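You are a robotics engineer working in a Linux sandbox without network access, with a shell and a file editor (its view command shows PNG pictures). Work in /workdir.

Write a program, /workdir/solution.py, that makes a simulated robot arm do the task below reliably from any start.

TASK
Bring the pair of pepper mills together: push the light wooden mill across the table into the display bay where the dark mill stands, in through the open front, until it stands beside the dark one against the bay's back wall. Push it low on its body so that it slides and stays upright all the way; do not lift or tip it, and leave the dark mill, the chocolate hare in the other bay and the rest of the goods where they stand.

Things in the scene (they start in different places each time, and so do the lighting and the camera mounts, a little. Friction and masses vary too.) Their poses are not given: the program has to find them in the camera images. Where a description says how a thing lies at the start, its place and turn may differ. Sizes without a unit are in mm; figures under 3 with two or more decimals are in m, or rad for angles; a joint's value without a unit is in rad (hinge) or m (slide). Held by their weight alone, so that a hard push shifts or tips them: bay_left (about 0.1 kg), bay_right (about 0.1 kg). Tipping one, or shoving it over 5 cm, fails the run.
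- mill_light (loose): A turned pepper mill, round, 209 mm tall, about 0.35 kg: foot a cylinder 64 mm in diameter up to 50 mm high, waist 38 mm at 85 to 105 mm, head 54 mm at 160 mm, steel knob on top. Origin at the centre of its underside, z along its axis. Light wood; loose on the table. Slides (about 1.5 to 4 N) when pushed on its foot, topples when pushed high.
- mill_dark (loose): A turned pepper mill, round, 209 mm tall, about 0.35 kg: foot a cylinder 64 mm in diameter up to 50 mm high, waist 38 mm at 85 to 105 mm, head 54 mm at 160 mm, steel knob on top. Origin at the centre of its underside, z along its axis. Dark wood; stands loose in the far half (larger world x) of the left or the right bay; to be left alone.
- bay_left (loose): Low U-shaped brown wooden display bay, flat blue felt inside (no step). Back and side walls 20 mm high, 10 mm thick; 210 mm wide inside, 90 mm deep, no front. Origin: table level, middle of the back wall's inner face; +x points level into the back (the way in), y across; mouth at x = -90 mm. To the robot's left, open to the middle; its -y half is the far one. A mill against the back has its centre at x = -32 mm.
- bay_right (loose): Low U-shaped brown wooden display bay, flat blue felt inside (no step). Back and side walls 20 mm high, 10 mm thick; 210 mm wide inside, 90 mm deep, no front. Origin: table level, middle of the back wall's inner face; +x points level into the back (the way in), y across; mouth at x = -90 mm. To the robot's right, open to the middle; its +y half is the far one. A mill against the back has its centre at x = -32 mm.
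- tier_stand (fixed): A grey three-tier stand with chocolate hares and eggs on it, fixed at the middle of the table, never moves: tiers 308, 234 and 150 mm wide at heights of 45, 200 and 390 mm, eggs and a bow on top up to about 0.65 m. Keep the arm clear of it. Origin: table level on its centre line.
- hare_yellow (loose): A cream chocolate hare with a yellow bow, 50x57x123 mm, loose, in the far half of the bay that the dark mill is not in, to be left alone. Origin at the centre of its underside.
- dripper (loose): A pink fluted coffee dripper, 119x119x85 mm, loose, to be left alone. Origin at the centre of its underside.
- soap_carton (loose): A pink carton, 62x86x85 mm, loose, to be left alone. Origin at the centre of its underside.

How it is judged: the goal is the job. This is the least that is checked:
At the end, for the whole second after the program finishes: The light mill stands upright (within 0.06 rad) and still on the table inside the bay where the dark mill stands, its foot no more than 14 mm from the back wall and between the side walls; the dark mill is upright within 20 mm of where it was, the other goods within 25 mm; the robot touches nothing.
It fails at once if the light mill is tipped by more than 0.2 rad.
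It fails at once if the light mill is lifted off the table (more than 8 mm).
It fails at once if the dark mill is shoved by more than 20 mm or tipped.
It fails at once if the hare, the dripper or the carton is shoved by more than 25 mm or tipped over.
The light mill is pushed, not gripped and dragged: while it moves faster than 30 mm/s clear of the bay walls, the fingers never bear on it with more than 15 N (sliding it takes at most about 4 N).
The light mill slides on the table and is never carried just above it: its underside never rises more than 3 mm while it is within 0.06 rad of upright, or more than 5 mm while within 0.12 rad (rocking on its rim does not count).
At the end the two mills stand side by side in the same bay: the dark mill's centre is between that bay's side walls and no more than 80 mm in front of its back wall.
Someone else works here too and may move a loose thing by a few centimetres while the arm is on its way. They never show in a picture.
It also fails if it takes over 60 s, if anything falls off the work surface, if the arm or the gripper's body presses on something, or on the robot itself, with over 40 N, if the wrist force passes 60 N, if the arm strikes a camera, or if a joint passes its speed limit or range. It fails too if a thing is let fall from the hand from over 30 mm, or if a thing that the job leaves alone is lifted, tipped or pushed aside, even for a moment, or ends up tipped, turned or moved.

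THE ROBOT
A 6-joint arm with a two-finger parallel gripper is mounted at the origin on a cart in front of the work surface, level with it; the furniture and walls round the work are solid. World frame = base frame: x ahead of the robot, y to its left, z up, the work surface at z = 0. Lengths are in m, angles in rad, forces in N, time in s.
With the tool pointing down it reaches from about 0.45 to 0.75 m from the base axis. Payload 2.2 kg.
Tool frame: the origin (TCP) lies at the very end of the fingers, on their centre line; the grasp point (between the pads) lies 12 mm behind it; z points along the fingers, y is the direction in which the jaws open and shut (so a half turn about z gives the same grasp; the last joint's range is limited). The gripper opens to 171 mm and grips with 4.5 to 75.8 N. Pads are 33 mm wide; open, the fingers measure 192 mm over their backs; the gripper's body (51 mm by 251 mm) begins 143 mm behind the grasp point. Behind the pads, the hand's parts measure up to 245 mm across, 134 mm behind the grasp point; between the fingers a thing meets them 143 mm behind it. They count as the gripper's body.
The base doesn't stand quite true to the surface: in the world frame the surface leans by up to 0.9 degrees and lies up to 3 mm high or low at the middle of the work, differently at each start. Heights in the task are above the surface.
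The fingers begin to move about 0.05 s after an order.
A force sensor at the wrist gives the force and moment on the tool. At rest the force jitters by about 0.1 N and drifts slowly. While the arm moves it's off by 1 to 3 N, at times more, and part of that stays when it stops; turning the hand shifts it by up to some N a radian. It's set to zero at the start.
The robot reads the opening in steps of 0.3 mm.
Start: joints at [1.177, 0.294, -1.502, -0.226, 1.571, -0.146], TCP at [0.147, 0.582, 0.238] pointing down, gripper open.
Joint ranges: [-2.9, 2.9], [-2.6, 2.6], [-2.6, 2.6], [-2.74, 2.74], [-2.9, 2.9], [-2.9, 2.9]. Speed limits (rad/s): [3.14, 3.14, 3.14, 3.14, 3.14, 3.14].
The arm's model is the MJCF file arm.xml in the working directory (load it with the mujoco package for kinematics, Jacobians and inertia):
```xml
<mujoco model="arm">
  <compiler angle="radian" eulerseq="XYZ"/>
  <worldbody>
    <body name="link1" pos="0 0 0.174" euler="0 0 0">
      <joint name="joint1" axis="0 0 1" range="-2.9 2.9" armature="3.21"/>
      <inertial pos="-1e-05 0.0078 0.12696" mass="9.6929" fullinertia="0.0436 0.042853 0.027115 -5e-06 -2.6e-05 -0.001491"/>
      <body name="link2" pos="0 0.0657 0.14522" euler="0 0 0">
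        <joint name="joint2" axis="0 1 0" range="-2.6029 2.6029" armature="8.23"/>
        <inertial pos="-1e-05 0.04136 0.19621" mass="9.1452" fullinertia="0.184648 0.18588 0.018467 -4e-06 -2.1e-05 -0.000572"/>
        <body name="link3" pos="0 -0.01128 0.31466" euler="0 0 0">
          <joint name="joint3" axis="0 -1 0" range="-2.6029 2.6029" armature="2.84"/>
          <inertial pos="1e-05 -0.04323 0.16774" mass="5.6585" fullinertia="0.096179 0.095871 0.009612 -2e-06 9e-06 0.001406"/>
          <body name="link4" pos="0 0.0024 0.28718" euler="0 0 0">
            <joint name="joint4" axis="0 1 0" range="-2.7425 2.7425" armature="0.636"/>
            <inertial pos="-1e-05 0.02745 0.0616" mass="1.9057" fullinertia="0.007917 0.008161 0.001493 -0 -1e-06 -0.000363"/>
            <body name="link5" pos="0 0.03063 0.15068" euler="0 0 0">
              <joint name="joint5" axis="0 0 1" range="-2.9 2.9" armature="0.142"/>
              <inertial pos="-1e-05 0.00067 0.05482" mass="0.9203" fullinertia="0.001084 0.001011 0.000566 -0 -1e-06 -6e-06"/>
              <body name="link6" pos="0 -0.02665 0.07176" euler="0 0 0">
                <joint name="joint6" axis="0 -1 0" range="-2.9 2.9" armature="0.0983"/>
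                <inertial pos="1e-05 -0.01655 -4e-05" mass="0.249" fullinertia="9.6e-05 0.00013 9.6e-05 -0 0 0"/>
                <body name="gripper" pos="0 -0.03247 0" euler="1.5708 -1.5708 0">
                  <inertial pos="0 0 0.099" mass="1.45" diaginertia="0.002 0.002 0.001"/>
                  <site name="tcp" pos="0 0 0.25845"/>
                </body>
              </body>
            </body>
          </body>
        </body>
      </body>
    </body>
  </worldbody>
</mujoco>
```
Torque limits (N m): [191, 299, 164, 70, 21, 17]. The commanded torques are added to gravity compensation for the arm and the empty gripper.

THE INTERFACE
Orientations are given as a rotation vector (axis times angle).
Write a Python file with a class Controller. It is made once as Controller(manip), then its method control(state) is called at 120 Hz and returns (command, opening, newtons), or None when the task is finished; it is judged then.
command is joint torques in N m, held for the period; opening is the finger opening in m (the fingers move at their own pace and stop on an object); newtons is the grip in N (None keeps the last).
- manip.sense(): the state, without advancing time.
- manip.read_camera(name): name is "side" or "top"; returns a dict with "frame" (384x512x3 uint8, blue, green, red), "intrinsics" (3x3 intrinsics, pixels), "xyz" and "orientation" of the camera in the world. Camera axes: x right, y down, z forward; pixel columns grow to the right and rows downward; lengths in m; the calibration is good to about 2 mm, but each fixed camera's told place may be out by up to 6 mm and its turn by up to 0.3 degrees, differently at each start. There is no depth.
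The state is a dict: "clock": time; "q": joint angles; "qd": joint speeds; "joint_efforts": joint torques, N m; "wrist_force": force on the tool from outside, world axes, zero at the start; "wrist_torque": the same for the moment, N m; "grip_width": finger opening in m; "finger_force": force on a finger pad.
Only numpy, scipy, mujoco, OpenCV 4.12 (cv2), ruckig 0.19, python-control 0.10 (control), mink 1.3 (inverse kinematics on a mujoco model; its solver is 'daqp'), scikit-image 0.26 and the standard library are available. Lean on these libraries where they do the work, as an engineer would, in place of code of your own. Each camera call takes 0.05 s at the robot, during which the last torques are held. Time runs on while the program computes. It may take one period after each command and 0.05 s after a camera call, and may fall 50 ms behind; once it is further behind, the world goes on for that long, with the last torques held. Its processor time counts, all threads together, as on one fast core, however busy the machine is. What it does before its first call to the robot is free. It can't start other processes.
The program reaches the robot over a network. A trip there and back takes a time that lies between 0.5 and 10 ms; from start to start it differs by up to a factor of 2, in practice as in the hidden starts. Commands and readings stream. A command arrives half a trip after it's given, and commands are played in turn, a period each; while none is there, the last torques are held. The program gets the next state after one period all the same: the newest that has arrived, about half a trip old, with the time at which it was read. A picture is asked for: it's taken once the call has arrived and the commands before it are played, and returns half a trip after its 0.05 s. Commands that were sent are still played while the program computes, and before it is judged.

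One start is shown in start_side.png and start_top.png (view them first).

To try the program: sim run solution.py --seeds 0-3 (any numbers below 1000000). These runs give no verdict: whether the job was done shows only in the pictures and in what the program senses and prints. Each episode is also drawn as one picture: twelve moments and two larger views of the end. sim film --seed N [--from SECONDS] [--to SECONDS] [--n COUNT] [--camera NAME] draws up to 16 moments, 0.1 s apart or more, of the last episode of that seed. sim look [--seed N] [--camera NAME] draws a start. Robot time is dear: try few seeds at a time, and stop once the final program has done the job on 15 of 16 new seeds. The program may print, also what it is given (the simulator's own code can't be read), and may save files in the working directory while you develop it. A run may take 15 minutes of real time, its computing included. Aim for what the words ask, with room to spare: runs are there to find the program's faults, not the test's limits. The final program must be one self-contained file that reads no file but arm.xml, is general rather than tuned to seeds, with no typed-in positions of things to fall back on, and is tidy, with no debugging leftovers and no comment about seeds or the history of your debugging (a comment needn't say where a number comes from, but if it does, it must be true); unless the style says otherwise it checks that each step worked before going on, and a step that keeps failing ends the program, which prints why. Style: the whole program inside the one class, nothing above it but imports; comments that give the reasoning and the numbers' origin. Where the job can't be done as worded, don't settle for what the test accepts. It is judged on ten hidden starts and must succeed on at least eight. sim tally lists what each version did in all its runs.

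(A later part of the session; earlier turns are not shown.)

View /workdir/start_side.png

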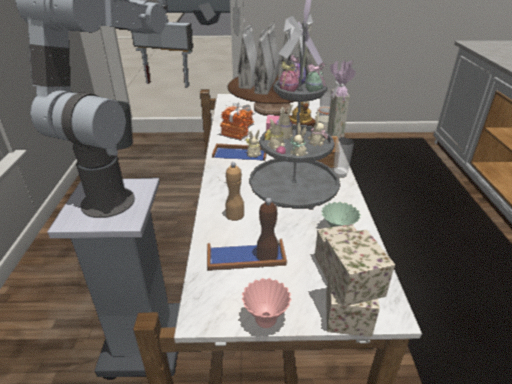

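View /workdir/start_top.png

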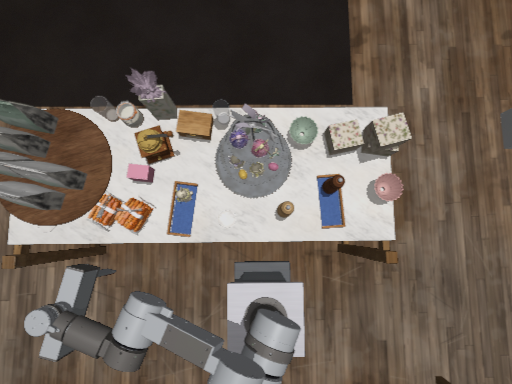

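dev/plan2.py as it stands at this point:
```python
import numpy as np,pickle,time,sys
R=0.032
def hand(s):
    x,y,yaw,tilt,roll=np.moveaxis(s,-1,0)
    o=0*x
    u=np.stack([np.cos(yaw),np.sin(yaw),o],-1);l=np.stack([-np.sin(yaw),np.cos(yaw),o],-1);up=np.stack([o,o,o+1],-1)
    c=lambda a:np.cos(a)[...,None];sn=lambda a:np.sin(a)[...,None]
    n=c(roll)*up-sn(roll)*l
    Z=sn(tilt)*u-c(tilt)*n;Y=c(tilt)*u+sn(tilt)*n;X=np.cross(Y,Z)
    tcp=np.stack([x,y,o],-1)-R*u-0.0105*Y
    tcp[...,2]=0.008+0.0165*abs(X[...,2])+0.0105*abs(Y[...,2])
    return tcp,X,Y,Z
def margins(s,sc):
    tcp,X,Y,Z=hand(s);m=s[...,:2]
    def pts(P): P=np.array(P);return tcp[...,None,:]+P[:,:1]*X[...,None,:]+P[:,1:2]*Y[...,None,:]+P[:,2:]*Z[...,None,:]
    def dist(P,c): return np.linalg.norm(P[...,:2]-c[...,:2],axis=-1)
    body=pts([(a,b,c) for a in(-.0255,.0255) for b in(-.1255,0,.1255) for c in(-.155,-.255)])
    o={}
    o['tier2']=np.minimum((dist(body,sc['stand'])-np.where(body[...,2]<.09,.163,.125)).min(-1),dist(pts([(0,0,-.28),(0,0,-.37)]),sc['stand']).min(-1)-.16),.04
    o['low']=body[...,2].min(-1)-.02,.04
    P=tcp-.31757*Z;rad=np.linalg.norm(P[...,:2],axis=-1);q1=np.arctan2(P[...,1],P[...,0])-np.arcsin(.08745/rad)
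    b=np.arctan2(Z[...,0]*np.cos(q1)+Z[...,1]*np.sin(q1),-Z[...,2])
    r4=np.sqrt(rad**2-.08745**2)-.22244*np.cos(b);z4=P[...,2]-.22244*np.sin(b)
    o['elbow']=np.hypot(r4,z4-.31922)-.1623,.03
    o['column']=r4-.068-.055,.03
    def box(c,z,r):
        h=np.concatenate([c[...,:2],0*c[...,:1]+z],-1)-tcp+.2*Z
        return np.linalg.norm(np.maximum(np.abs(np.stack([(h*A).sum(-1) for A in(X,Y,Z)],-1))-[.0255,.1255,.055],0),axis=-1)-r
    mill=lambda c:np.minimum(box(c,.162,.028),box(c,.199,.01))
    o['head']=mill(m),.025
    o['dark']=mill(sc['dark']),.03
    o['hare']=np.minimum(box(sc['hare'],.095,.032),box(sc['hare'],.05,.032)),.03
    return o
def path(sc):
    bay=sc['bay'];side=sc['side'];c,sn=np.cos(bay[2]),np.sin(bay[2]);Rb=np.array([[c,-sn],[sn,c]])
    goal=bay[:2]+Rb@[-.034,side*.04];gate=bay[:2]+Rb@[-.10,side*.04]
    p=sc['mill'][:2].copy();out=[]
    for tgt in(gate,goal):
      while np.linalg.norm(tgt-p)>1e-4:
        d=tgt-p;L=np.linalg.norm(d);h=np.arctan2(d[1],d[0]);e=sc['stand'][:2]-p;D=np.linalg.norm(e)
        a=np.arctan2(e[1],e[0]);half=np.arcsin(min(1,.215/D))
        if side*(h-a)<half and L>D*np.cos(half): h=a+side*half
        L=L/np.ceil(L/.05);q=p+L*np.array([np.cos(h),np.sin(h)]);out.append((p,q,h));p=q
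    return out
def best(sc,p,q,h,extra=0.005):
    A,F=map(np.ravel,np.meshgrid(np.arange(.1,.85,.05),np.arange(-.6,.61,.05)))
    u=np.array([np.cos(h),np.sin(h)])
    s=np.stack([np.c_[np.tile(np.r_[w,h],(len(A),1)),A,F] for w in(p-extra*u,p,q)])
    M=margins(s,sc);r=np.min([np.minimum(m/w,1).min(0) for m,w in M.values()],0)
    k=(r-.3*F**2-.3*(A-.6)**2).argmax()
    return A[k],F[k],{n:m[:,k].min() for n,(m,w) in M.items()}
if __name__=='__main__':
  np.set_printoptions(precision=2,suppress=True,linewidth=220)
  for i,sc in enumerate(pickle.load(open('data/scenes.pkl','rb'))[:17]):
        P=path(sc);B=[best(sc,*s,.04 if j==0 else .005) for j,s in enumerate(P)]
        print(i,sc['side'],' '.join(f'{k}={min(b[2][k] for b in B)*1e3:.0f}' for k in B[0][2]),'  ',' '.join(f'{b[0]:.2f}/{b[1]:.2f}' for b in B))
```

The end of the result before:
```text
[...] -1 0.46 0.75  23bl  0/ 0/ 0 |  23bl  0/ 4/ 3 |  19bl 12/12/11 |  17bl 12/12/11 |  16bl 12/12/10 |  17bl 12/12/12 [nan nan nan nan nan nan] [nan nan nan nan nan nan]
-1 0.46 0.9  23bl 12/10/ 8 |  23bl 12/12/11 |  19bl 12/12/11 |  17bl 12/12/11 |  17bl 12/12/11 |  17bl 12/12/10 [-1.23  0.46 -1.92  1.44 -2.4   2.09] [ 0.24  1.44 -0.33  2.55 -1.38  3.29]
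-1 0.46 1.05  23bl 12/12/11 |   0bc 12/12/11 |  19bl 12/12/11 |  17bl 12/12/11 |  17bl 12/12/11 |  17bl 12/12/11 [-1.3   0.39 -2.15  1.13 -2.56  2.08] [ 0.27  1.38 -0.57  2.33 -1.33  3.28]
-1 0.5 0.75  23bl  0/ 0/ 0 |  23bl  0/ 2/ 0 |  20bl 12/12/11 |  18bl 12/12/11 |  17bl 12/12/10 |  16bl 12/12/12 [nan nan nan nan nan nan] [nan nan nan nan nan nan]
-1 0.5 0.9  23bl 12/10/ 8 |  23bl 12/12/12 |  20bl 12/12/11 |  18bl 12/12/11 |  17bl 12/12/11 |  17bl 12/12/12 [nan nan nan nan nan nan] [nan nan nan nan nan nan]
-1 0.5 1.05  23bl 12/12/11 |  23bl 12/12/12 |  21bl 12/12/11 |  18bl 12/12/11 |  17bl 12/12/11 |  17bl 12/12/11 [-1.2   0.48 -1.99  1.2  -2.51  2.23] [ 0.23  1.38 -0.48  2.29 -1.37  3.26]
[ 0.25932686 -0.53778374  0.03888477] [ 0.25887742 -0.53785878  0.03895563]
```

```bash
cd /workdir; cat > solution.py <<'E'
import cv2
import mink
import mujoco
import numpy as np
import ruckig
from scipy.optimize import least_squares
from scipy.spatial.transform import Rotation


class Controller:
    """Pushes the light pepper mill into the bay where the dark one stands.

    The gripper's body is too wide to pass between the arm's inner reach and the tier stand with
    the fingers pointing down. So the wrist is turned over and the shut fingers reach in from the
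    robot's side, sloping down to the table: the flat back of one finger is a fence that pushes
    the foot sideways, and the hand stays away from the goods. A flat fence does not centre a
    round foot, so the push is made in short straight strokes, each aimed from a new top picture.

    The steps are generators that yield once per control period; control() servos the arm to the
    joint target they leave behind. Lengths are in m, angles in rad. A thing's pose is
    (x, y, yaw). A hand pose is (x, y, lift, heading, pitch): the centre of a mill that would just
    touch the fence, the height above pushing level, the push direction, and the fingers' angle
    from straight down.
    """

    PERIOD = 1 / 120

    # Things. Sizes are from the task's description unless noted.
    FOOT_R = 0.032
    # (height, radius) up a mill; the rings at 135 and 180 mm and the knob are judged from pictures.
    MILL_RINGS = ((0.002, 0.032), (0.025, 0.032), (0.05, 0.032), (0.095, 0.019),
                  (0.135, 0.024), (0.16, 0.027), (0.18, 0.023))
    KNOB = (0.203, 0.008)
    BAY_HALF, BAY_DEPTH, WALL_THICK, WALL_HIGH = 0.105, 0.09, 0.01, 0.02
    STAND_R, STAND_Z = 0.163, 0.045  # lowest tier; its rim, measured in pictures, is wider than 308 mm

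    # Hand and arm.
    FINGER_THICK, FINGER_HALF = 0.0105, 0.0165  # (192 - 171) / 2 mm, and half a pad's width
    # From arm.xml: TCP to the wrist centre (where axes 5 and 6 cross), wrist centre to axis 4,
    # the wrist's offset to the side of the base axis, and the shoulder's height.
    TOOL_LENGTH, WRIST_LINK, WRIST_OFFSET, SHOULDER_Z = 0.31757, 0.22244, 0.08745, 0.31922
    STRETCH = 0.602  # shoulder to axis 4 with a straight elbow, from arm.xml
    WRIST_KEEP_OUT = 0.17  # wrist centre to base axis; leaves about 35 mm to the column
    # Wrist turned over (joint 5 negative), fingertips about 0.3 m up: joints 2 to 6.
    TURNED_OVER = (0.42, -1.12, 2.42, -np.pi / 2, 0.0)
    FRICTION = np.array([1.65, 3.6, 2.2, 0.85, 0.2, 0.15])  # N m, measured in slow free moves

    # Pushing.
    TIP_HEIGHT = 0.012  # the table may lie 3 mm + 0.9 degrees over 0.35 m = 8.5 mm high
    OVERLAP = 0.014  # the lowest corner goes this far past the mill's centre line, to centre the fence
    BACK_LEAN = 0.04  # more than the table's lean, so that the fence's lower edge does the pushing
    MAX_PITCH = 1.1  # any flatter and the finger comes close to the top of a bay's side wall
    STROKE = 0.07
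    LAST_STROKE = 0.02  # short, so that it starts from a close look at the gap
    BACK_OFF = 0.009
    END_GAP, GAP_OK = 0.0015, 0.004  # foot to back wall: aimed at, and accepted
    FORCE_LIMIT = 11.0  # N; sliding takes at most 4 and the sensor errs by up to 3
    # Least outline contrasts that count as seen: about half the weakest in a clear view.
    SEEN = {"mill": 14, "bay": 13, "dark": 5, "stand": 20, "edge": 25}

    def __init__(self, manip):
        cv2.setNumThreads(1)
        self.manip = manip
        self.model = mujoco.MjModel.from_xml_path("arm.xml")
        self.data = mujoco.MjData(self.model)
        self.ik = mink.Configuration(self.model)
        self.ik_task = mink.FrameTask("tcp", "site", position_cost=1.0, orientation_cost=0.3)
        self.ik_limits = [mink.ConfigurationLimit(self.model)]
        self.state = self.target = self.hand = None
        self.speed, self.accel, self.integral = np.zeros((3, 6))
        self.force = np.zeros(3)
        self.lead = 0.0  # how far ahead of the arm's reckoning the camera sees the mill
        self.tip_height = self.TIP_HEIGHT
        self.steps = self.run()

    # ---------------------------------------------------------------- the job

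    def run(self):
        try:
            yield from self.survey()
            yield from self.approach()
            yield from self.push_home()
            yield from self.withdraw()
        except RuntimeError as problem:
            print(f"Stopped: {problem}.")
            yield from self.wait(0.3)

    def approach(self):
        """Turns the wrist over off the table, then comes down behind the mill."""
        yield from self.move_joints(np.r_[self.target[0], self.TURNED_OVER])
        yield from self.look()
        _, heading, pitch = self.plan_stroke()
        # Far enough behind that a mill moved by a few centimetres is not hit on the way down.
        behind = self.mill[:2] - 0.06 * self.direction(heading)
        # Above the mills' 209 mm, and steep: raised, a flat hand's wrist would meet the upper arm.
        self.hand = np.r_[behind, 0.25, heading, 0.65]
        yield from self.move_joints(self.solve_ik(self.hand, rounds=60))
        # Stop above the other bay's walls, which may be close behind the mill.
        pitch = min(pitch, self.pitch_at(behind, heading))
        if not (yield from self.move_hand(np.r_[behind, 0.03, heading, pitch], 0.2)):
            raise RuntimeError("the hand met something on its way down")

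    def push_home(self):
        """Look, aim, push, until the mill is seen against the back wall."""
        failures = 0
        yield from self.look()
        while self.gap() > self.GAP_OK:
            if failures >= 4:
                raise RuntimeError("four strokes were blocked or left the mill in the wrong place")
            if self.state["clock"] > 53:
                raise RuntimeError("time is running out")
            start = self.mill[:2].copy()
            end, heading, pitch = self.plan_stroke()
            free = yield from self.stroke(start, end, heading, pitch)
            self.mill[:2] = end if free else start
            yield from self.look()
            miss = self.mill[:2] - end
            ahead = miss @ self.direction(heading)
            print("DBG", round(self.state["clock"],1), start.round(3), end.round(3), round(heading,2), round(pitch,2), "ahead %.1f lat %.1f" % (ahead*1e3, 1e3*miss@self.direction(heading+np.pi/2)), "lead %.1f gap %.1f" % (self.lead*1e3, self.gap()*1e3), self.dbg)
            if free and np.hypot(*miss) < 0.02:
                # The mill stopped where the fence did, so what is left is the camera's error.
                self.lead = np.clip(self.lead + ahead, -0.018, 0.018)
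            else:
                failures += 1

    def stroke(self, start, end, heading, pitch):
        """One straight push. It ends out of contact, because a finger that stays on the foot while
        the hand turns or the table slopes away would rock it. Returns whether nothing blocked it."""
        forward = self.direction(heading)
        lowered = self.hand[2] < 0.005
        # Until a stroke has measured the camera's error, allow for all of it.
        room = self.BACK_OFF if lowered else 0.022
        behind = start - (self.lead + room) * forward
        poses = [np.r_[behind, self.hand[2], heading, pitch]]
        retreat = (self.hand[:2] - behind) @ forward
        if retreat > 0.005:  # the mill has been moved back: get behind it before closing in
            poses.insert(0, np.r_[self.hand[:2] - retreat * forward, self.hand[2:]])
        if not lowered:
            poses.append(np.r_[behind, 0, heading, pitch])
        free = True
        for pose in poses:
            free = free and (yield from self.move_hand(pose, 0.08))
        if free and not lowered:
            yield from self.look()
            if np.hypot(*(self.mill[:2] - start)) > 0.006:
                end, heading, pitch = self.plan_stroke()
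                return (yield from self.stroke(self.mill[:2].copy(), end, heading, pitch))
        if free:
            free = yield from self.move_hand(np.r_[end - self.lead * forward, 0, heading, pitch], 0.05)
            yield from self.wait(0.1)
        back = np.r_[self.hand[:2] - self.BACK_OFF * self.direction(self.hand[3]), self.hand[2:]]
        yield from self.move_hand(back, 0.05, guarded=False)
        return free

    def withdraw(self):
        """Takes the finger out of the bay and checks the result."""
        away = np.r_[self.hand[:2] - 0.05 * self.direction(self.hand[3]), 0.03, self.hand[3:]]
        if not (yield from self.move_hand(away, 0.08)):
            raise RuntimeError("the hand met something as it withdrew")
        yield from self.look()
        across = self.in_bay(self.mill[:2])[1]
        if self.gap() > 2 * self.GAP_OK or abs(across) > self.BAY_HALF - self.FOOT_R + 0.003:
            raise RuntimeError("the mill does not stand in the bay against its back wall")
        print(f"Done: the light mill stands {1000 * max(self.gap(), 0):.0f} mm from the back wall.")

    # ---------------------------------------------------------------- planning

    @staticmethod
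    def direction(angle):
        return np.stack([np.cos(angle), np.sin(angle)], axis=-1)

    def bay_axes(self):
        return self.direction(self.bay[2] + np.array([0, np.pi / 2]))

    def in_bay(self, points):
        return (points - self.bay[:2]) @ self.bay_axes().T

    def gap(self):
        return -self.in_bay(self.mill[:2])[0] - self.FOOT_R

    def outward(self, heading):
        """Level direction of the fingers: across the push, away from the robot."""
        return self.direction(heading - self.side * np.pi / 2)

    def fingertip(self, centre, heading):
        """Where the TCP lies, seen from above, to within a few mm."""
        return (centre - (self.FOOT_R + self.FINGER_THICK) * self.direction(heading)
                + (self.OVERLAP + self.FINGER_HALF / 2) * self.outward(heading))

    def pitch_at(self, centre, heading):
        """The flattest pitch that keeps the wrist off the base column. Flat is best: it draws the
        forearm out of the top camera's view of the mill and saves reach."""
        tip = self.fingertip(centre, heading)
        along = (tip * self.outward(heading)).sum(axis=-1)
        aside = (tip * self.direction(heading)).sum(axis=-1)
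        room = along - np.sqrt(np.maximum(self.WRIST_KEEP_OUT ** 2 - aside ** 2, 0))
        return np.arcsin(np.clip(room / self.TOOL_LENGTH, 0, np.sin(self.MAX_PITCH)))

    def spare_reach(self, centre, heading, pitch):
        """How far the elbow is from straight, as a distance, with the wrist turned over."""
        level = np.sin(pitch)[:, None] * self.outward(heading)
        wrist = self.fingertip(centre, heading) - self.TOOL_LENGTH * level
        radius = np.linalg.norm(wrist, axis=1)
        base = np.arctan2(wrist[:, 1], wrist[:, 0]) - np.arcsin(self.WRIST_OFFSET / radius)
        # The link from the wrist centre to axis 4 lies in the arm's plane, square to the fingers.
        rise = np.arctan2((level * self.direction(base)).sum(axis=1), np.cos(pitch))
        out = np.sqrt(radius ** 2 - self.WRIST_OFFSET ** 2) + self.WRIST_LINK * np.cos(rise)
        up = (self.tip_height + self.FINGER_HALF * np.sin(pitch) + self.TOOL_LENGTH * np.cos(pitch)
              + self.WRIST_LINK * np.sin(rise))
        return self.STRETCH - np.hypot(out, up - self.SHOULDER_Z)

    def shortfalls(self, path, heading):
        """By how much each clearance along a path falls short of a comfortable one, as a share of
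        it: 0 is comfortable, 1 is touching."""
        local = self.in_bay(path)
        to_wall = np.hypot(np.minimum(local[:, 0] + self.BAY_DEPTH, 0),
                           np.abs(local[:, 1]) - self.BAY_HALF - self.WALL_THICK / 2) - self.WALL_THICK / 2
        pitch = self.pitch_at(path, heading)
        have_and_want = (
            (np.linalg.norm(path - self.stand[:2], axis=1) - self.STAND_R - self.FOOT_R, 0.03),
            (np.linalg.norm(path - self.dark[:2], axis=1) - 2 * self.FOOT_R, 0.025),
            (to_wall - self.FOOT_R, 0.025),
            ((path - self.edge[:2]) @ self.direction(self.edge[2]) - self.FOOT_R, 0.04),
            (self.spare_reach(path, heading, pitch) - 0.005, 0.03),
            (pitch - 0.5, 0.4))
        return np.array([np.maximum(1 - have / want, 0) for have, want in have_and_want])

    def plan_stroke(self):
        """Fits a cubic Bezier path from the mill to the back wall, as straight as the clearances
        and the arm's reach allow. Returns its first stretch: end point, heading and pitch."""
        start = self.mill[:2]
        # Midway between the dark mill and the near side wall.
        slot = (self.in_bay(self.dark[:2])[1] + self.side * (self.FOOT_R + self.BAY_HALF)) / 2
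        t = np.linspace(0, 1, 25)[:, None]
        weights = np.hstack([(1 - t) ** 3, 3 * t * (1 - t) ** 2, 3 * t * t * (1 - t), t ** 3])

        def curve(free):
            goal = self.bay[:2] + np.array([-self.FOOT_R - self.END_GAP, slot + free[2]]) @ self.bay_axes()
            chord = goal - start
            bends = np.outer([0, free[0], free[1], 0], [-chord[1], chord[0]])
            return weights @ (np.linspace(start, goal, 4) + bends)

        def headings(steps):
            return np.arctan2(steps[..., 1], steps[..., 0])

        def cost(free):
            path = curve(free)
            heading = headings(np.gradient(path, axis=0))
            # Entering square to the wall is liked, and so is the middle of the slot, both mildly.
            return np.r_[self.shortfalls(path, heading).ravel(), 1.5 * free[:2], 12 * free[2],
                         0.5 * (heading[-1] - self.bay[2]), 1.5 * (heading[0] - self.side * np.pi / 2) ** 2]

        path = curve(least_squares(cost, np.zeros(3), x_scale=[0.1, 0.1, 0.01], ftol=1e-3, max_nfev=15).x)
        travelled = np.r_[0, np.cumsum(np.linalg.norm(np.diff(path, axis=0), axis=1))]
        length = travelled[-1]
        if length > 1.6 * self.LAST_STROKE:
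            length -= self.LAST_STROKE
            length /= np.ceil(length / self.STROKE)
        end = np.array([np.interp(length, travelled, axis) for axis in path.T])
        heading = headings(end - start)
        line, along = np.linspace(start, end, 6)[1:], np.full(5, heading)
        if self.shortfalls(line, along).max() >= 1:
            raise RuntimeError("there is no clear way for the mill within the arm's reach")
        behind = start - 0.02 * self.direction(heading)
        return end, heading, self.pitch_at(np.linspace(behind, end, 5), along).min()

    # ---------------------------------------------------------------- seeing

    def survey(self):
        """Finds everything in the first picture, in which the arm is off the table."""
        yield from self.take_picture()
        # The felts are the bluest bay-sized patches to the left and right in front of the robot.
        cells = self.grid((0.55, 0, 0), (0.3, 0.6, 0), (0.005, 0.005, 1))
        blue = cv2.blur(np.maximum(-self.sample("warm", cells.reshape(241, 121, 3)), 0), (41, 17)).ravel()
        bays, goods, paleness = {}, {}, {}
        for side in (1, -1):
            x, y, _ = cells[np.where(side * cells[:, 1] > 0, blue, 0).argmax()]
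            guess = (x, y + side * self.BAY_DEPTH / 2, side * np.pi / 2)
            bays[side] = yield from self.find("bay", guess, (0.06, 0.025, 0.48))
            far_half = self.place(bays[side], [(-self.BAY_DEPTH / 2, -side * self.BAY_HALF / 2, 0)])[0, 0]
            goods[side], _ = yield from self.fit("dark", far_half, (0.035, 0.035, 0))
            patch = self.place(far_half, np.vstack([self.circle(r, 0.06)[0] for r in (0.007, 0.014)]))
            # The cream hare is both brighter and yellower than the dark mill, in shade and in glare.
            paleness[side] = (self.sample("grey", patch) + 2 * self.sample("yellow", patch)).mean()
        print("DBG pale", paleness)
        if abs(paleness[1] - paleness[-1]) < 20:
            raise RuntimeError("the dark mill cannot be told from the hare")
        self.side = min(paleness, key=paleness.get)
        self.bay, self.other_bay = bays[self.side], bays[-self.side]
        self.dark = yield from self.find("dark", goods[self.side], (0.005, 0.005, 0))
        # The stand is between the bays; the table's edge is between it and the robot.
        middle = np.r_[(self.bay[:2] + self.other_bay[:2]) / 2, 0]
        self.stand = yield from self.find("stand", middle, (0.3, 0.2, 0))
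        self.edge = yield from self.find("edge", middle * (0.6, 1, 0), (0.4 * middle[0], 0, 0.06))
        self.mill = yield from self.find("mill", self.spot_mill(), (0.015, 0.015, 0))

    def spot_mill(self):
        """The best wood-coloured disc on the free table between the bays' mouths."""
        near, far = self.edge[0] + self.FOOT_R, self.stand[0]
        right, left = sorted((self.bay[1], self.other_bay[1]))
        poses = self.grid(((near + far) / 2, (left + right) / 2, 0),
                          ((far - near) / 2, (left - right) / 2 - self.BAY_DEPTH - 0.02, 0), (0.006, 0.006, 1))
        poses = poses[np.linalg.norm((poses - self.stand)[:, :2], axis=1) > self.STAND_R + 0.02]
        return poses[self.contrast("warm", self.circle(self.FOOT_R, 0.08, count=16), poses).argmax()]

    def look(self):
        """Finds the light mill again, and follows the bay and the dark mill if they were moved."""
        yield from self.take_picture()
        self.dbg = []
        for name, span in (("bay", (0.05, 0.05, 0.18)), ("dark", (0.045, 0.045, 0))):
            _, before = yield from self.fit(name, getattr(self, name), (0, 0, 0))
            pose, now = yield from self.fit(name, getattr(self, name), span)
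            self.dbg.append((name, round(float(before)), round(float(now)), (1e3*(pose-getattr(self,name))).round(1).tolist()))
            # The hand hides part of them, so the old pose stands unless the new is clearly better.
            if now > max(self.SEEN[name], 1.1 * before + 2):
                setattr(self, name, pose)
        pose, score = yield from self.fit("mill", self.mill, (0.05, 0.05, 0))
        self.dbg.append(round(float(score)))
        if score < self.SEEN["mill"]:
            pose = yield from self.find("mill", self.spot_mill(), (0.015, 0.015, 0))
        self.mill = pose

    def take_picture(self):
        """Reads the top camera at rest and splits the picture into brightness and colour maps.
        Colour differences keep their sign under both shadow and glare."""
        yield from self.wait(0.1)
        shot = self.manip.read_camera("top")
        self.eye = np.asarray(shot["xyz"], float)
        self.lens = np.asarray(shot["intrinsics"]) @ Rotation.from_rotvec(shot["orientation"]).as_matrix().T
        # The brightest twelfth of the picture is the white table: scale it to a neutral 200.
        pixels = shot["frame"][::4, ::4].reshape(-1, 3)
        brightness = pixels.sum(axis=1)
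        white = np.median(pixels[brightness >= np.percentile(brightness, 92)], axis=0)
        blue, green, red = cv2.split(shot["frame"] * (200 / white).astype(np.float32))
        self.maps = {"grey": (red + green + blue) / 3, "warm": red - blue,
                     "red": red - green, "yellow": green - blue}
        yield

    def find(self, name, guess, span):
        pose, score = yield from self.fit(name, guess, span)
        print("DBG find", name, pose.round(4), round(float(score)))
        if score < self.SEEN[name]:
            raise RuntimeError(f"the outline of '{name}' was not found in the top picture")
        return pose

    def fit(self, name, pose, span):
        """Slides a thing's outline over the picture, within span of pose, on ever finer grids (down
        to 0.3 mm). Returns the pose with the most contrast across the outline, and that contrast."""
        step, span = np.array([0.005, 0.005, 0.06]), np.array(span, float)
        for _ in range(5 if span.any() else 1):
            poses = self.grid(pose, span, step)
            channel, outline = self.outline(name, pose)
            scores = []
            for first in range(0, len(poses), 250):  # in parts, so that the servo keeps running
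                scores.extend(self.contrast(channel, outline, poses[first:first + 250]))
                yield
            pose = poses[np.argmax(scores)]
            span, step = step * (span > 0), step / 2
        return pose, max(scores)

    def outline(self, name, pose):
        """The map a thing shows best in, and its edges as seen from the camera: points in the
        thing's frame, and level normals that point to where the map is lower."""
        eye = np.r_[self.direction(pose[2] + np.array([0, np.pi / 2])) @ (self.eye[:2] - pose[:2]), self.eye[2]]
        if name == "bay":
            return "warm", self.bay_outline(eye)
        if name == "stand":  # the near half of the rim; the upper tiers hide the rest
            points, normals = self.circle(self.STAND_R, self.STAND_Z, np.pi / 2, 1.5 * np.pi, 64)
            return "grey", (points, -normals)
        if name == "edge":  # white table against dark floor
            return "grey", (np.linspace((0, -0.25, 0), (0, 0.25, 0), 40), np.tile((-1, 0), (40, 1)))
        return "warm" if name == "mill" else "red", self.mill_outline(eye)

    def mill_outline(self, eye):
        """The parts of a mill's rings that no other ring covers, and the grey knob within the wood."""
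        points, normals = map(np.vstack, zip(*(self.circle(r, z) for z, r in self.MILL_RINGS)))
        outside = np.ones(len(points), bool)
        for z, r in self.MILL_RINGS:
            crossing = eye + (points - eye) * (z - eye[2]) / (points[:, 2:] - eye[2])
            outside &= np.hypot(crossing[:, 0], crossing[:, 1]) > 0.99 * r
        knob, knob_normals = self.circle(self.KNOB[1], self.KNOB[0], count=12)
        return np.vstack([points[outside], knob]), np.vstack([normals[outside], -knob_normals])

    def bay_outline(self, eye):
        """Both sides of the three brown walls, and the felt's edge at the mouth."""
        inner, outer, mouth = self.BAY_HALF, self.BAY_HALF + self.WALL_THICK, -self.BAY_DEPTH
        edges = [((self.WALL_THICK, -outer), (self.WALL_THICK, outer), (1, 0), self.WALL_HIGH),
                 ((0, -inner), (0, inner), (-1, 0), self.WALL_HIGH),
                 ((mouth, -inner), (mouth, inner), (1, 0), 0)]
        for sign in (-1, 1):
            edges += [((mouth, sign * outer), (self.WALL_THICK, sign * outer), (0, sign), self.WALL_HIGH),
                      ((mouth, sign * inner), (0, sign * inner), (0, -sign), self.WALL_HIGH)]
        points, normals = [], []
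        for first, last, normal, height in edges:
            line = np.linspace(first, last, round(np.hypot(*np.subtract(last, first)) / 0.007))[1:-1]
            # A face turned to the camera shows down to the table, one turned away only its top edge.
            facing = (eye[:2] - first) @ normal > 0
            points.append(np.c_[line, np.full(len(line), 0 if facing else height)])
            normals.append(np.tile(normal, (len(line), 1)))
        return np.vstack(points), np.vstack(normals)

    def contrast(self, channel, outline, poses):
        """Mean drop across the outline for each pose, taken 3 mm (under a pixel) to either side.
        It saturates, so that one strong stray edge cannot outvote the rest."""
        points, normals = outline
        shift = np.c_[0.003 * normals, np.zeros(len(points))]
        drop = (self.sample(channel, self.place(poses, points - shift))
                - self.sample(channel, self.place(poses, points + shift)))
        return (60 * np.tanh(drop / 60)).mean(axis=1)

    def sample(self, channel, points):
        pixels = ((points - self.eye) @ self.lens.T).astype(np.float32)
        return cv2.remap(self.maps[channel], pixels[..., :2] / pixels[..., 2:], None,
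                         cv2.INTER_CUBIC, borderMode=cv2.BORDER_REPLICATE)

    @staticmethod
    def place(poses, points):
        """World positions of points given in a thing's frame, one row for each of its poses."""
        poses = np.atleast_2d(poses)
        cos, sin = np.cos(poses[:, 2:]), np.sin(poses[:, 2:])
        x, y, z = np.transpose(points)
        return np.stack(np.broadcast_arrays(poses[:, :1] + cos * x - sin * y,
                                            poses[:, 1:2] + sin * x + cos * y, z), axis=-1)

    @staticmethod
    def grid(centre, span, step):
        axes = [c + d * np.arange(-round(s / d), round(s / d) + 1) for c, s, d in zip(centre, span, step)]
        return np.stack(np.meshgrid(*axes), axis=-1).reshape(-1, 3)

    def circle(self, radius, height, start=0.0, stop=2 * np.pi, count=32):
        normals = self.direction(np.linspace(start, stop, count, endpoint=False))
        return np.c_[radius * normals, np.full(count, height)], normals

    # ---------------------------------------------------------------- moving

    def tool_pose(self, hand):
        """The TCP's frame for a hand pose."""
        x, y, lift, heading, pitch = hand
        forward, outward = np.r_[self.direction(heading), 0], np.r_[self.outward(heading), 0]
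        along = np.sin(pitch) * outward - (0, 0, np.cos(pitch))
        upward = np.cos(pitch) * outward + (0, 0, np.sin(pitch))
        face = np.cos(self.BACK_LEAN) * forward + np.sin(self.BACK_LEAN) * upward
        upward = np.cos(self.BACK_LEAN) * upward - np.sin(self.BACK_LEAN) * forward
        corner = np.array([x, y, self.tip_height + lift]) - self.FOOT_R * forward + self.OVERLAP * outward
        jaws = self.side * face  # of the two equal turns of the hand, the one near joint 6's middle
        rotation = mink.SO3.from_matrix(np.c_[np.cross(jaws, along), jaws, along])
        return mink.SE3.from_rotation_and_translation(
            rotation, corner + self.FINGER_HALF * upward - self.FINGER_THICK * face)

    def solve_ik(self, hand, rounds=1):
        """Joint angles for a hand pose, on the same branch as the present target."""
        self.ik.update(self.target)
        self.ik_task.set_target(self.tool_pose(hand))
        for _ in range(rounds):
            step = mink.solve_ik(self.ik, [self.ik_task], 1.0, "daqp", damping=1e-7, limits=self.ik_limits)
            self.ik.integrate_inplace(step / max(1, np.abs(step).max() / 0.15), 1.0)
        if np.abs(self.ik_task.compute_error(self.ik)).max() > 0.002:
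            raise RuntimeError("the hand cannot reach where it has to go")
        return self.ik.q

    def profile(self, start, end, speed):
        """Points, a period apart, of a straight jerk-limited move from rest to rest."""
        request, trajectory = ruckig.InputParameter(len(start)), ruckig.Trajectory(len(start))
        request.current_position, request.target_position = list(start), list(end)
        request.max_velocity, request.max_acceleration = list(speed), list(3 * speed)
        request.max_jerk = list(25 * speed)
        request.synchronization = ruckig.Synchronization.Phase
        ruckig.Ruckig(len(start)).calculate(request, trajectory)
        for time in np.arange(0, trajectory.duration, self.PERIOD) + self.PERIOD:
            yield np.array(trajectory.at_time(min(time, trajectory.duration))[0])

    def move_joints(self, goal):
        at_rest = self.force.copy()
        for angles in self.profile(self.target, goal, np.array([0.8, 0.8, 0.8, 1.1, 1.2, 1.2])):
            self.set_target(angles)
            yield
            # Fast turns of the hand upset the sensor more than a push does, hence the wider limit.
            if np.linalg.norm(self.force - at_rest) > 2.5 * self.FORCE_LIMIT:
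                raise RuntimeError("the hand met something on its way to the mill")

    def move_hand(self, goal, speed, guarded=True):
        """Moves straight to a hand pose. Stops and returns False if the wrist feels an obstacle."""
        at_rest = self.force.copy()
        peak=np.zeros(3);err=0
        for self.hand in self.profile(self.hand, goal, np.array([speed, speed, speed, 0.4, 0.4])):
            self.set_target(self.solve_ik(self.hand))
            yield
            felt = self.force - at_rest
            if guarded and np.linalg.norm(felt) > self.FORCE_LIMIT:
                if felt[2] > 0.7 * self.FORCE_LIMIT:  # pressed from below: the table is higher than thought
                    self.tip_height += 0.003
                print("DBG blocked", felt)
                yield from self.wait(0.1)
                return False
        return True

    def wait(self, seconds):
        self.speed, self.accel = np.zeros((2, 6))
        for _ in range(round(seconds / self.PERIOD)):
            yield

    def set_target(self, angles):
        speed = (angles - self.target) / self.PERIOD
        self.target, self.speed, self.accel = angles, speed, (speed - self.speed) / self.PERIOD

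    def control(self, state):
        """Advances the job by one period and returns computed-torque PID towards the target."""
        self.state = state
        if self.target is None:
            self.target = np.array(state["q"])
        self.force += 0.25 * (state["wrist_force"] - self.force)  # smoothed over about 30 ms
        if next(self.steps, "finished") == "finished":
            return None
        self.data.qpos[:] = state["q"]
        mujoco.mj_forward(self.model, self.data)
        error = self.target - state["q"]
        self.integral = np.clip(self.integral + error * self.PERIOD, -0.01, 0.01)
        rate = 15.0  # rad/s; low enough for about 20 ms of delay in the loop
        wanted = (self.accel + 1.6 * rate * (self.speed - state["qd"])
                  + rate ** 2 * error + 0.2 * rate ** 3 * self.integral)
        torque = np.zeros(6)
        mujoco.mj_mulM(self.model, self.data, torque, wanted)
        # Friction is fed forward a little short, so that it cannot drive the joint on its own.
        torque += 0.85 * self.FRICTION * np.tanh(self.speed / 0.005)
        return torque, 0.0, 15.0
E
cat > dev/kin.py <<'E'
import sys,pickle,numpy as np,mujoco,time
sys.path[:0]=['.','dev']
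import solution,geo
solution.print=lambda*a:None
m,d=geo.m,geo.d
rng=np.random.default_rng(0)
# surface points per geom, signed distance to primitives
def surf(g):
    s=m.geom_size[g]
    if m.geom_type[g]==mujoco.mjtGeom.mjGEOM_BOX:
        P=np.stack(np.meshgrid(*[np.linspace(-a,a,max(2,int(a*100)+1)) for a in s]),-1).reshape(-1,3);return P[(abs(P)>s-1e-9).any(1)]
    return np.array([(r*np.cos(a),r*np.sin(a),z) for z in np.linspace(-s[1],s[1],8) for a in np.arange(16)*np.pi/8 for r in [s[0]]])
S={m.geom(g).name:surf(g) for g in range(m.ngeom)}
def W(n): g=m.geom(n).id;return S[n]@d.geom_xmat[g].reshape(3,3).T+d.geom_xpos[g]
def sd(P,n):
    g=m.geom(n).id;L=(P-d.geom_xpos[g])@d.geom_xmat[g].reshape(3,3);s=m.geom_size[g]
    e=abs(L)-s if m.geom_type[g]==mujoco.mjtGeom.mjGEOM_BOX else np.c_[np.hypot(L[:,0],L[:,1])-s[0],abs(L[:,2])-s[1]]
    return (np.linalg.norm(np.maximum(e,0),axis=1)+np.minimum(e.max(1),0)).min()
def cyl(P,c,r,z): return np.hypot(np.maximum(np.hypot(P[:,0]-c[0],P[:,1]-c[1])-r,0),np.maximum(P[:,2]-z,0)).min()
def check(c,sc,o,mill):
    d.qpos[:]=c.target;mujoco.mj_kinematics(m,d);P={n:W(n) for n in S}
    def up(k,v):o[k]=min(o.get(k,9),v)
    for a in('wrist','body','l4','fing'):
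        for b in('col','sh','upper','cart','elbow')+(('fore',) if a!='l4' else ()):
            v=sd(P[a],b)
            if v<o.get('self',9):o['self']=v;o['pair']=a+b
    A=np.vstack([P[n] for n in('wrist','body','l4','j4','fore','elbow','upper')]);F=np.vstack([A,P['fing']])
    up('stand',min(cyl(F,sc['stand'],.163,.06),cyl(F,sc['stand'],.125,.34),cyl(F,sc['stand'],.09,.66)))
    up('dark',cyl(F,sc['dark'],.032,.21));up('hare',cyl(F,sc['hare'],.035,.125));up('mill',cyl(A,mill,.032,.21))
    up('chair',min(cyl(F,(.26,-.538),.03,.04),cyl(F,(.26,.6),.06,.06)));up('gift',cyl(F,(.44,.545),.07,.13));up('low',A[:,2].min())
    up('lim',(m.jnt_range[:,1]-abs(c.target)).min());up('q3',-c.target[2]);up('q5',min(abs(c.target[4]),np.pi-abs(c.target[4])) if c.hand is not None else 9)
def episode(sc):
    c=solution.Controller(None);c.state={'clock':0};c.target=np.array([1.177,.302,-1.513,-.22,1.571,-.146])
    c.side=sc['side'];c.bay=sc['bay'];c.dark=sc['dark'];c.stand=sc['stand'];c.edge=sc['edge'];c.mill=sc['mill'].copy();c.dbg=0
    o={};V=[];H=[];vm=0;T=[0];short=np.zeros(6)
    def look():
        d.qpos[:]=c.target;mujoco.mj_kinematics(m,d);V.append(geo.vis(*c.mill[:2],np.array([.39,.02,1.45])));yield
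    c.look=look;ps=c.plan_stroke
    def plan():
        t=time.time();r=ps();T[0]=max(T[0],time.time()-t);H.append(r[1:]);short[:]=np.maximum(short,c.shortfalls(np.linspace(c.mill[:2],r[0],6)[1:],np.full(5,r[1])).max(1));return r
    c.plan_stroke=plan;n=0;err=''
    try:
        for g in(c.approach(),c.push_home(),c.withdraw()):
            for _ in g:
                n+=1;vm=max(vm,abs(c.speed).max())
                if n%15==0:check(c,sc,o,c.mill)
    except RuntimeError as e: err=str(e)
    H=np.array(H).reshape(-1,2)
    return f"{sc['side']:2d} t={n/120:.0f} v={vm:.1f} cpu={T[0]*1e3:.0f} "+' '.join(f'{k}={v*1e3:.0f}' if k!='pair' else v for k,v in o.items())+f" vis={np.min(V,0)} short={short.round(1)} y={c.in_bay(c.mill[:2])[1]*sc['side']:.3f} h={np.degrees(abs(H[1:,0])).round().astype(int)} {err}"
def rand():
    b={s:np.array([rng.uniform(.44,.555),s*rng.uniform(*((.31,.40) if s>0 else(.295,.43))),s*(np.pi/2-rng.uniform(-.03,.27))]) for s in(1,-1)}
    s=rng.choice([1,-1]);st=np.array([.668,.046,0])
    while 1:
        mill=np.array([rng.uniform(.385,.50),rng.uniform(-.12,.14),0])
        if np.linalg.norm(mill-st)>.203:break
    f=lambda s:solution.Controller.place(b[s],[(-.043,-s*.059,0)])[0,0]
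    return dict(side=s,bay=b[s],dark=f(s),hare=f(-s),stand=st,edge=np.array([.321,0,0]),mill=mill)
if __name__=='__main__':
  np.set_printoptions(linewidth=250,suppress=True)
  if len(sys.argv)>1:
    for i in range(int(sys.argv[1])): sc=rand();print(i,sc['mill'][:2].round(2),sc['bay'].round(2),episode(sc))
  else:
    for i,sc in enumerate(pickle.load(open('data/scenes.pkl','rb'))[:17]): print(i,episode(sc))
E
OMP_NUM_THREADS=1 python dev/kin.py
```

```text
0  1 t=3 v=1.2 cpu=32 self=69 wristupper stand=268 dark=235 hare=671 mill=357 chair=153 gift=168 low=264 lim=324 q3=1120 q5=9000 vis=[12 12 12] short=[0. 0. 0. 0. 0. 0.] y=0.108 h=[] the hand cannot reach where it has to go
1 -1 t=3 v=1.2 cpu=14 self=69 wristupper stand=279 dark=590 hare=253 mill=383 chair=153 gift=168 low=264 lim=324 q3=1120 q5=9000 vis=[12 12 12] short=[0. 0. 0. 0. 0. 0.] y=0.060 h=[] the hand cannot reach where it has to go
2 -1 t=27 v=1.4 cpu=50 self=5 wristelbow stand=51 dark=43 hare=160 mill=56 chair=110 gift=168 low=69 lim=38 q3=513 q5=517 vis=[12 12 12] short=[0.  0.  0.  0.  0.5 0. ] y=0.047 h=[80 79 78 78 81 86] 
3 -1 t=3 v=1.2 cpu=22 self=69 wristupper stand=279 dark=671 hare=250 mill=303 chair=153 gift=168 low=264 lim=324 q3=1120 q5=9000 vis=[12 12 12] short=[0. 0. 0. 0. 0. 0.] y=0.047 h=[] the hand cannot reach where it has to go
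4  1 t=3 v=1.2 cpu=36 self=69 wristupper stand=273 dark=226 hare=673 mill=417 chair=153 gift=168 low=264 lim=324 q3=1120 q5=9000 vis=[12 12 12] short=[0. 0. 0. 0. 0. 0.] y=-0.001 h=[] the hand cannot reach where it has to go
5 -1 t=3 v=1.2 cpu=17 self=69 wristupper stand=277 dark=599 hare=239 mill=297 chair=153 gift=168 low=264 lim=324 q3=1120 q5=9000 vis=[12 12 12] short=[0. 0. 0. 0. 0. 0.] y=0.040 h=[] the hand cannot reach where it has to go
6 -1 t=3 v=1.2 cpu=18 self=69 wristupper stand=279 dark=581 hare=253 mill=267 chair=153 gift=168 low=264 lim=324 q3=1120 q5=9000 vis=[12 12 12] short=[0. 0. 0. 0. 0. 0.] y=0.076 h=[] the hand cannot reach where it has to go
7  1 t=3 v=1.2 cpu=26 self=69 wristupper stand=277 dark=179 hare=593 mill=341 chair=153 gift=168 low=264 lim=324 q3=1120 q5=9000 vis=[12 12 12] short=[0.2 0.  0.  0.  0.  0. ] y=-0.027 h=[] the hand cannot reach where it has to go
8  1 t=3 v=1.2 cpu=18 self=69 wristupper stand=275 dark=196 hare=670 mill=374 chair=153 gift=168 low=264 lim=324 q3=1120 q5=9000 vis=[12 12 12] short=[0. 0. 0. 0. 0. 0.] y=-0.006 h=[] the hand cannot reach where it has to go
9 -1 t=24 v=1.3 cpu=35 self=8 wristelbow stand=51 dark=102 hare=192 mill=52 chair=121 gift=168 low=69 lim=54 q3=434 q5=502 vis=[12 12 12] short=[0.  0.  0.  0.  0.7 0. ] y=0.045 h=[78 75 75 75 79] there is no clear way for the mill within the arm's reach
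10  1 t=22 v=1.4 cpu=19 self=-3 wristelbow stand=42 dark=35 hare=217 mill=56 chair=150 gift=121 low=69 lim=13 q3=901 q5=781 vis=[12 12 12] short=[0. 0. 0. 0. 0. 0.] y=0.037 h=[91 90 88 82] 
11  1 t=3 v=1.2 cpu=13 self=69 wristupper stand=281 dark=200 hare=635 mill=326 chair=153 gift=168 low=264 lim=324 q3=1120 q5=9000 vis=[12 12 12] short=[0. 0. 0. 0. 0. 0.] y=-0.004 h=[] the hand cannot reach where it has to go
12  1 t=3 v=1.2 cpu=56 self=69 wristupper stand=274 dark=204 hare=625 mill=424 chair=153 gift=168 low=264 lim=324 q3=1120 q5=9000 vis=[12 12 12] short=[0.2 0.  0.  0.  0.  0. ] y=-0.042 h=[] the hand cannot reach where it has to go
13  1 t=3 v=1.2 cpu=29 self=69 wristupper stand=279 dark=231 hare=624 mill=381 chair=153 gift=168 low=264 lim=324 q3=1120 q5=9000 vis=[12 12 12] short=[0.1 0.  0.  0.  0.  0. ] y=0.047 h=[] the hand cannot reach where it has to go
14  1 t=20 v=1.3 cpu=26 self=10 wristelbow stand=56 dark=43 hare=255 mill=52 chair=153 gift=143 low=69 lim=61 q3=970 q5=969 vis=[12 12 12] short=[0. 0. 0. 0. 0. 0.] y=0.040 h=[87 87 87 89] 
15  1 t=27 v=1.2 cpu=43 self=18 wristelbow stand=54 dark=43 hare=284 mill=43 chair=85 gift=15 low=69 lim=92 q3=455 q5=676 vis=[12 12 12] short=[0.  0.  0.  0.  0.7 0. ] y=0.049 h=[77 76 75 75 76 81] 
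16 -1 t=30 v=1.6 cpu=27 self=-4 wristelbow stand=34 dark=31 hare=156 mill=60 chair=72 gift=168 low=69 lim=0 q3=462 q5=546 vis=[12 12 12] short=[0.  0.  0.  0.  0.7 0. ] y=0.043 h=[84 84 84 85 85 89 93]
```

```bash
cd /workdir; python - <<'E'
import re
s=open('solution.py').read()
def sub(a,b,new):
    global s
    i=s.index(a);j=s.index(b,i);s=s[:i]+new+s[j:]
sub('    # Wrist turned over','    FRICTION','''    # Joints 2 to 6. Drawn in: fingers down, 0.41 m out and 0.25 m up, above the mills and short of
    # the stand. Turned over: joint 5 negative, fingers sloping outward, 0.44 m out and 0.12 m up.
    DRAWN_IN = (-0.35, -2.1, -0.18, np.pi / 2, -0.15)
    TURNED_OVER = (0.2, -1.78, 1.78, -np.pi / 2, 0.0)
''')
sub('    def approach','    def push_home','''    def approach(self):
        """Swings to the side away from the goal, turns the wrist over clear of the table, and comes
        in low from there: turned over, joint 4's range does not let the hand pass above a mill."""
        aside = -1.1 * self.side
        yield from self.move_joints(np.r_[self.target[0], self.DRAWN_IN])
        yield from self.move_joints(np.r_[aside, self.DRAWN_IN])
        yield from self.move_joints(np.r_[aside, self.TURNED_OVER])
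        yield from self.look()
        # Far enough behind that a mill moved by a few centimetres meanwhile is not hit, and above
        # the other bay's walls, which may be close behind it.
        heading = self.side * np.pi / 2
        behind = self.mill[:2] - 0.06 * self.direction(heading)
        self.hand = np.r_[behind, 0.035, heading, self.pitch_at(behind, heading)]
        yield from self.move_joints(self.solve_ik(self.hand, rounds=25))

''')
sub('    def plan_stroke','    # ---------------------------------------------------------------- seeing','''    def plan_stroke(self):
        """Plans all the remaining strokes, as straight as the clearances and the arm's reach allow.
        Returns the first: its end point, heading and pitch."""
        start = self.mill[:2]
        # Midway between the dark mill and the near side wall.
        slot = (self.in_bay(self.dark[:2])[1] + self.side * (self.FOOT_R + self.BAY_HALF)) / 2
        goal = self.bay[:2] + np.array([-self.FOOT_R - self.END_GAP, slot]) @ self.bay_axes()
        if self.gap() < 1.6 * self.LAST_STROKE:
            # Too close to steer: straight on to the wall, from wherever across the slot it stands.
            slant = np.cos(self.hand[3] - self.bay[2])
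            corners = np.array([start, start + (self.gap() - self.END_GAP) / slant * self.direction(self.hand[3])])
        else:
            length = np.linalg.norm(goal - start)
            count = int(np.ceil((length - self.LAST_STROKE) / self.STROKE))
            shares = np.r_[np.linspace(0, 1 - self.LAST_STROKE / length, count + 1), 1]
            straight = start + np.outer(shares, goal - start)

            def bend(shifts):
                return straight + np.outer(np.r_[0, shifts], self.bay_axes()[1])

            def cost(shifts):
                points, headings = self.points_along(bend(shifts))
                # Mild likings: few turns, none before the last stroke, and the middle of the slot.
                turns = np.diff(np.r_[self.hand[3], headings[:, 0], self.bay[2]])
                return np.r_[self.shortfalls(points, headings).ravel(),
                             0.6 * turns[:-2], 5 * turns[-2], 0.4 * turns[-1], 15 * shifts[-1]]

            corners = bend(least_squares(cost, np.zeros(count + 1), x_scale=0.01, ftol=1e-2, max_nfev=12).x)
        points, headings = self.points_along(corners[:2])
        if self.shortfalls(points, headings)[:, 0, 1:].max() >= 1:
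            raise RuntimeError("there is no clear way for the mill within the arm's reach")
        heading = headings[0, 0]
        return corners[1], heading, self.pitch_at(points, headings).min()

    @staticmethod
    def points_along(corners):
        """Five points on each stroke between corners, and the heading at each of them."""
        steps = np.diff(corners, axis=0)
        points = np.linspace(corners[:-1], corners[1:], 5, axis=1)
        return points, np.arctan2(steps[:, 1], steps[:, 0])[:, None].repeat(5, axis=1)

''')
s=s.replace("MAX_PITCH = 1.1 ","MAX_PITCH = 1.2 ")
sub('        level = np.sin(pitch)[:, None]','        out = np.sqrt','''        level = np.sin(pitch)[..., None] * self.outward(heading)
        wrist = self.fingertip(centre, heading) - self.TOOL_LENGTH * level
        radius = np.linalg.norm(wrist, axis=-1)
        base = np.arctan2(wrist[..., 1], wrist[..., 0]) - np.arcsin(self.WRIST_OFFSET / radius)
        # The link from the wrist centre to axis 4 lies in the arm's plane, square to the fingers.
        rise = np.arctan2((level * self.direction(base)).sum(axis=-1), np.cos(pitch))
''')
s=s.replace("local[:, 0]","local[..., 0]").replace("local[:, 1]","local[..., 1]").replace("path - self.stand[:2], axis=1","path - self.stand[:2], axis=-1").replace("path - self.dark[:2], axis=1","path - self.dark[:2], axis=-1")
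open('solution.py','w').write(s)
k=open('dev/kin.py').read().replace("abs(H[1:,0])","abs(H[:,0])").replace("up('q3'","up('q5',min(abs(c.target[4]),np.pi-abs(c.target[4])) if c.hand is not None else 9);up('q3'")
open('dev/kin.py','w').write(k)
E
python - <<'E'
import mujoco,numpy as np
m=mujoco.MjModel.from_xml_path('/workdir/arm.xml');d=mujoco.MjData(m)
d.qpos[:]=(0,0.2, -1.78, 1.78, -np.pi / 2, 0.0);mujoco.mj_forward(m,d);print(d.site_xpos,d.site_xmat.round(2))
E
OMP_NUM_THREADS=1 python dev/kin.py
```

```text
[[0.45578309 0.08744905 0.1479927 ]] [[-0.58  0.    0.81  0.    1.   -0.   -0.81  0.   -0.58]]
0  1 t=30 v=1.2 cpu=26 self=38 wristcol stand=27 dark=52 hare=119 mill=62 chair=119 gift=67 low=55 lim=252 q5=573 q3=1084 vis=[12 12 12] short=[0. 0. 0. 0. 0. 0.] y=0.034 h=[97 84 68 66 78 78] 
1 -1 t=23 v=1.2 cpu=11 self=61 wristcol stand=23 dark=49 hare=117 mill=78 chair=140 gift=138 low=55 lim=264 q5=506 q3=1369 vis=[12 12 12] short=[0. 0. 0. 0. 0. 0.] y=0.038 h=[87 86 86 86 86] 
2 -1 t=27 v=1.3 cpu=21 self=43 wristcol stand=52 dark=42 hare=137 mill=68 chair=90 gift=148 low=55 lim=162 q5=404 q3=673 vis=[12 12 12] short=[0.  0.  0.  0.  0.1 0. ] y=0.042 h=[81 76 75 77 84 84] 
3 -1 t=30 v=1.2 cpu=17 self=39 wristcol stand=44 dark=44 hare=74 mill=72 chair=60 gift=140 low=55 lim=181 q5=423 q3=684 vis=[12 12 12] short=[0. 0. 0. 0. 0. 0.] y=0.039 h=[89 88 88 88 88 89 89] 
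4  1 t=33 v=1.2 cpu=35 self=40 wristcol stand=34 dark=48 hare=97 mill=56 chair=106 gift=64 low=55 lim=274 q5=516 q3=934 vis=[12 12 12] short=[0. 0. 0. 0. 0. 0.] y=0.040 h=[93 91 85 79 75 73 73] 
5 -1 t=26 v=1.2 cpu=12 self=42 wristcol stand=45 dark=46 hare=120 mill=71 chair=137 gift=140 low=55 lim=208 q5=449 q3=1408 vis=[12 12 12] short=[0. 0. 0. 0. 0. 0.] y=0.037 h=[90 91 91 91 92 92] 
6 -1 t=28 v=1.2 cpu=12 self=39 wristcol stand=50 dark=51 hare=132 mill=68 chair=134 gift=135 low=55 lim=173 q5=415 q3=947 vis=[12 12 12] short=[0. 0. 0. 0. 0. 0.] y=0.037 h=[85 81 79 78 78 79 79] 
7  1 t=29 v=1.2 cpu=28 self=44 wristcol stand=30 dark=41 hare=69 mill=66 chair=100 gift=79 low=55 lim=256 q5=608 q3=1280 vis=[12 12 12] short=[0.1 0.  0.  0.  0.  0. ] y=0.040 h=[101  95  91  87  84  84] 
8  1 t=29 v=1.2 cpu=15 self=42 wristcol stand=41 dark=39 hare=146 mill=58 chair=119 gift=86 low=55 lim=240 q5=541 q3=1340 vis=[12 12 12] short=[0. 0. 0. 0. 0. 0.] y=0.040 h=[88 87 85 83 82 82] 
9 -1 t=31 v=1.4 cpu=36 self=38 wristcol stand=52 dark=41 hare=153 mill=63 chair=71 gift=150 low=55 lim=138 q5=380 q3=675 vis=[12 12 12] short=[0.  0.  0.  0.  0.1 0. ] y=0.042 h=[78 71 70 73 81 90 90] 
10  1 t=23 v=1.2 cpu=18 self=41 wristcol stand=43 dark=36 hare=100 mill=51 chair=153 gift=139 low=55 lim=234 q5=835 q3=1519 vis=[12 12 12] short=[0. 0. 0. 0. 0. 0.] y=0.039 h=[91 90 87 87] 
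11  1 t=29 v=1.2 cpu=11 self=43 wristcol stand=41 dark=42 hare=112 mill=65 chair=69 gift=34 low=55 lim=254 q5=663 q3=951 vis=[12 12 12] short=[0. 0. 0. 0. 0. 0.] y=0.038 h=[89 87 85 84 82 82] 
12  1 t=34 v=1.4 cpu=35 self=42 wristcol stand=31 dark=46 hare=0 mill=68 chair=94 gift=67 low=55 lim=138 q5=380 q3=376 vis=[12 12 12] short=[0.2 0.  0.  0.  0.  0. ] y=0.043 h=[118 102  91  82  77  74  74] 
13  1 t=30 v=1.2 cpu=32 self=43 wristcol stand=33 dark=50 hare=55 mill=65 chair=119 gift=73 low=55 lim=251 q5=507 q3=1115 vis=[12 12 12] short=[0.1 0.  0.  0.  0.  0. ] y=0.039 h=[103  87  77  73  76  76] 
14  1 t=22 v=1.2 cpu=9 self=31 wristcol stand=56 dark=47 hare=146 mill=44 chair=153 gift=143 low=55 lim=225 q5=841 q3=1519 vis=[12 12 12] short=[0. 0. 0. 0. 0. 0.] y=0.040 h=[88 87 87 87] 
15  1 t=29 v=1.3 cpu=22 self=28 wristcol stand=56 dark=41 hare=178 mill=46 chair=64 gift=12 low=55 lim=280 q5=593 q3=679 vis=[12 12 12] short=[0. 0. 0. 0. 0. 0.] y=0.043 h=[79 73 71 73 79 79] 
16 -1 t=30 v=1.2 cpu=43 self=43 wristcol stand=36 dark=32 hare=118 mill=77 chair=56 gift=144 low=55 lim=208 q5=450 q3=680 vis=[12 12 12] short=[0. 0. 0. 0. 0. 0.] y=0.041 h=[85 82 82 83 86 92 92]
```

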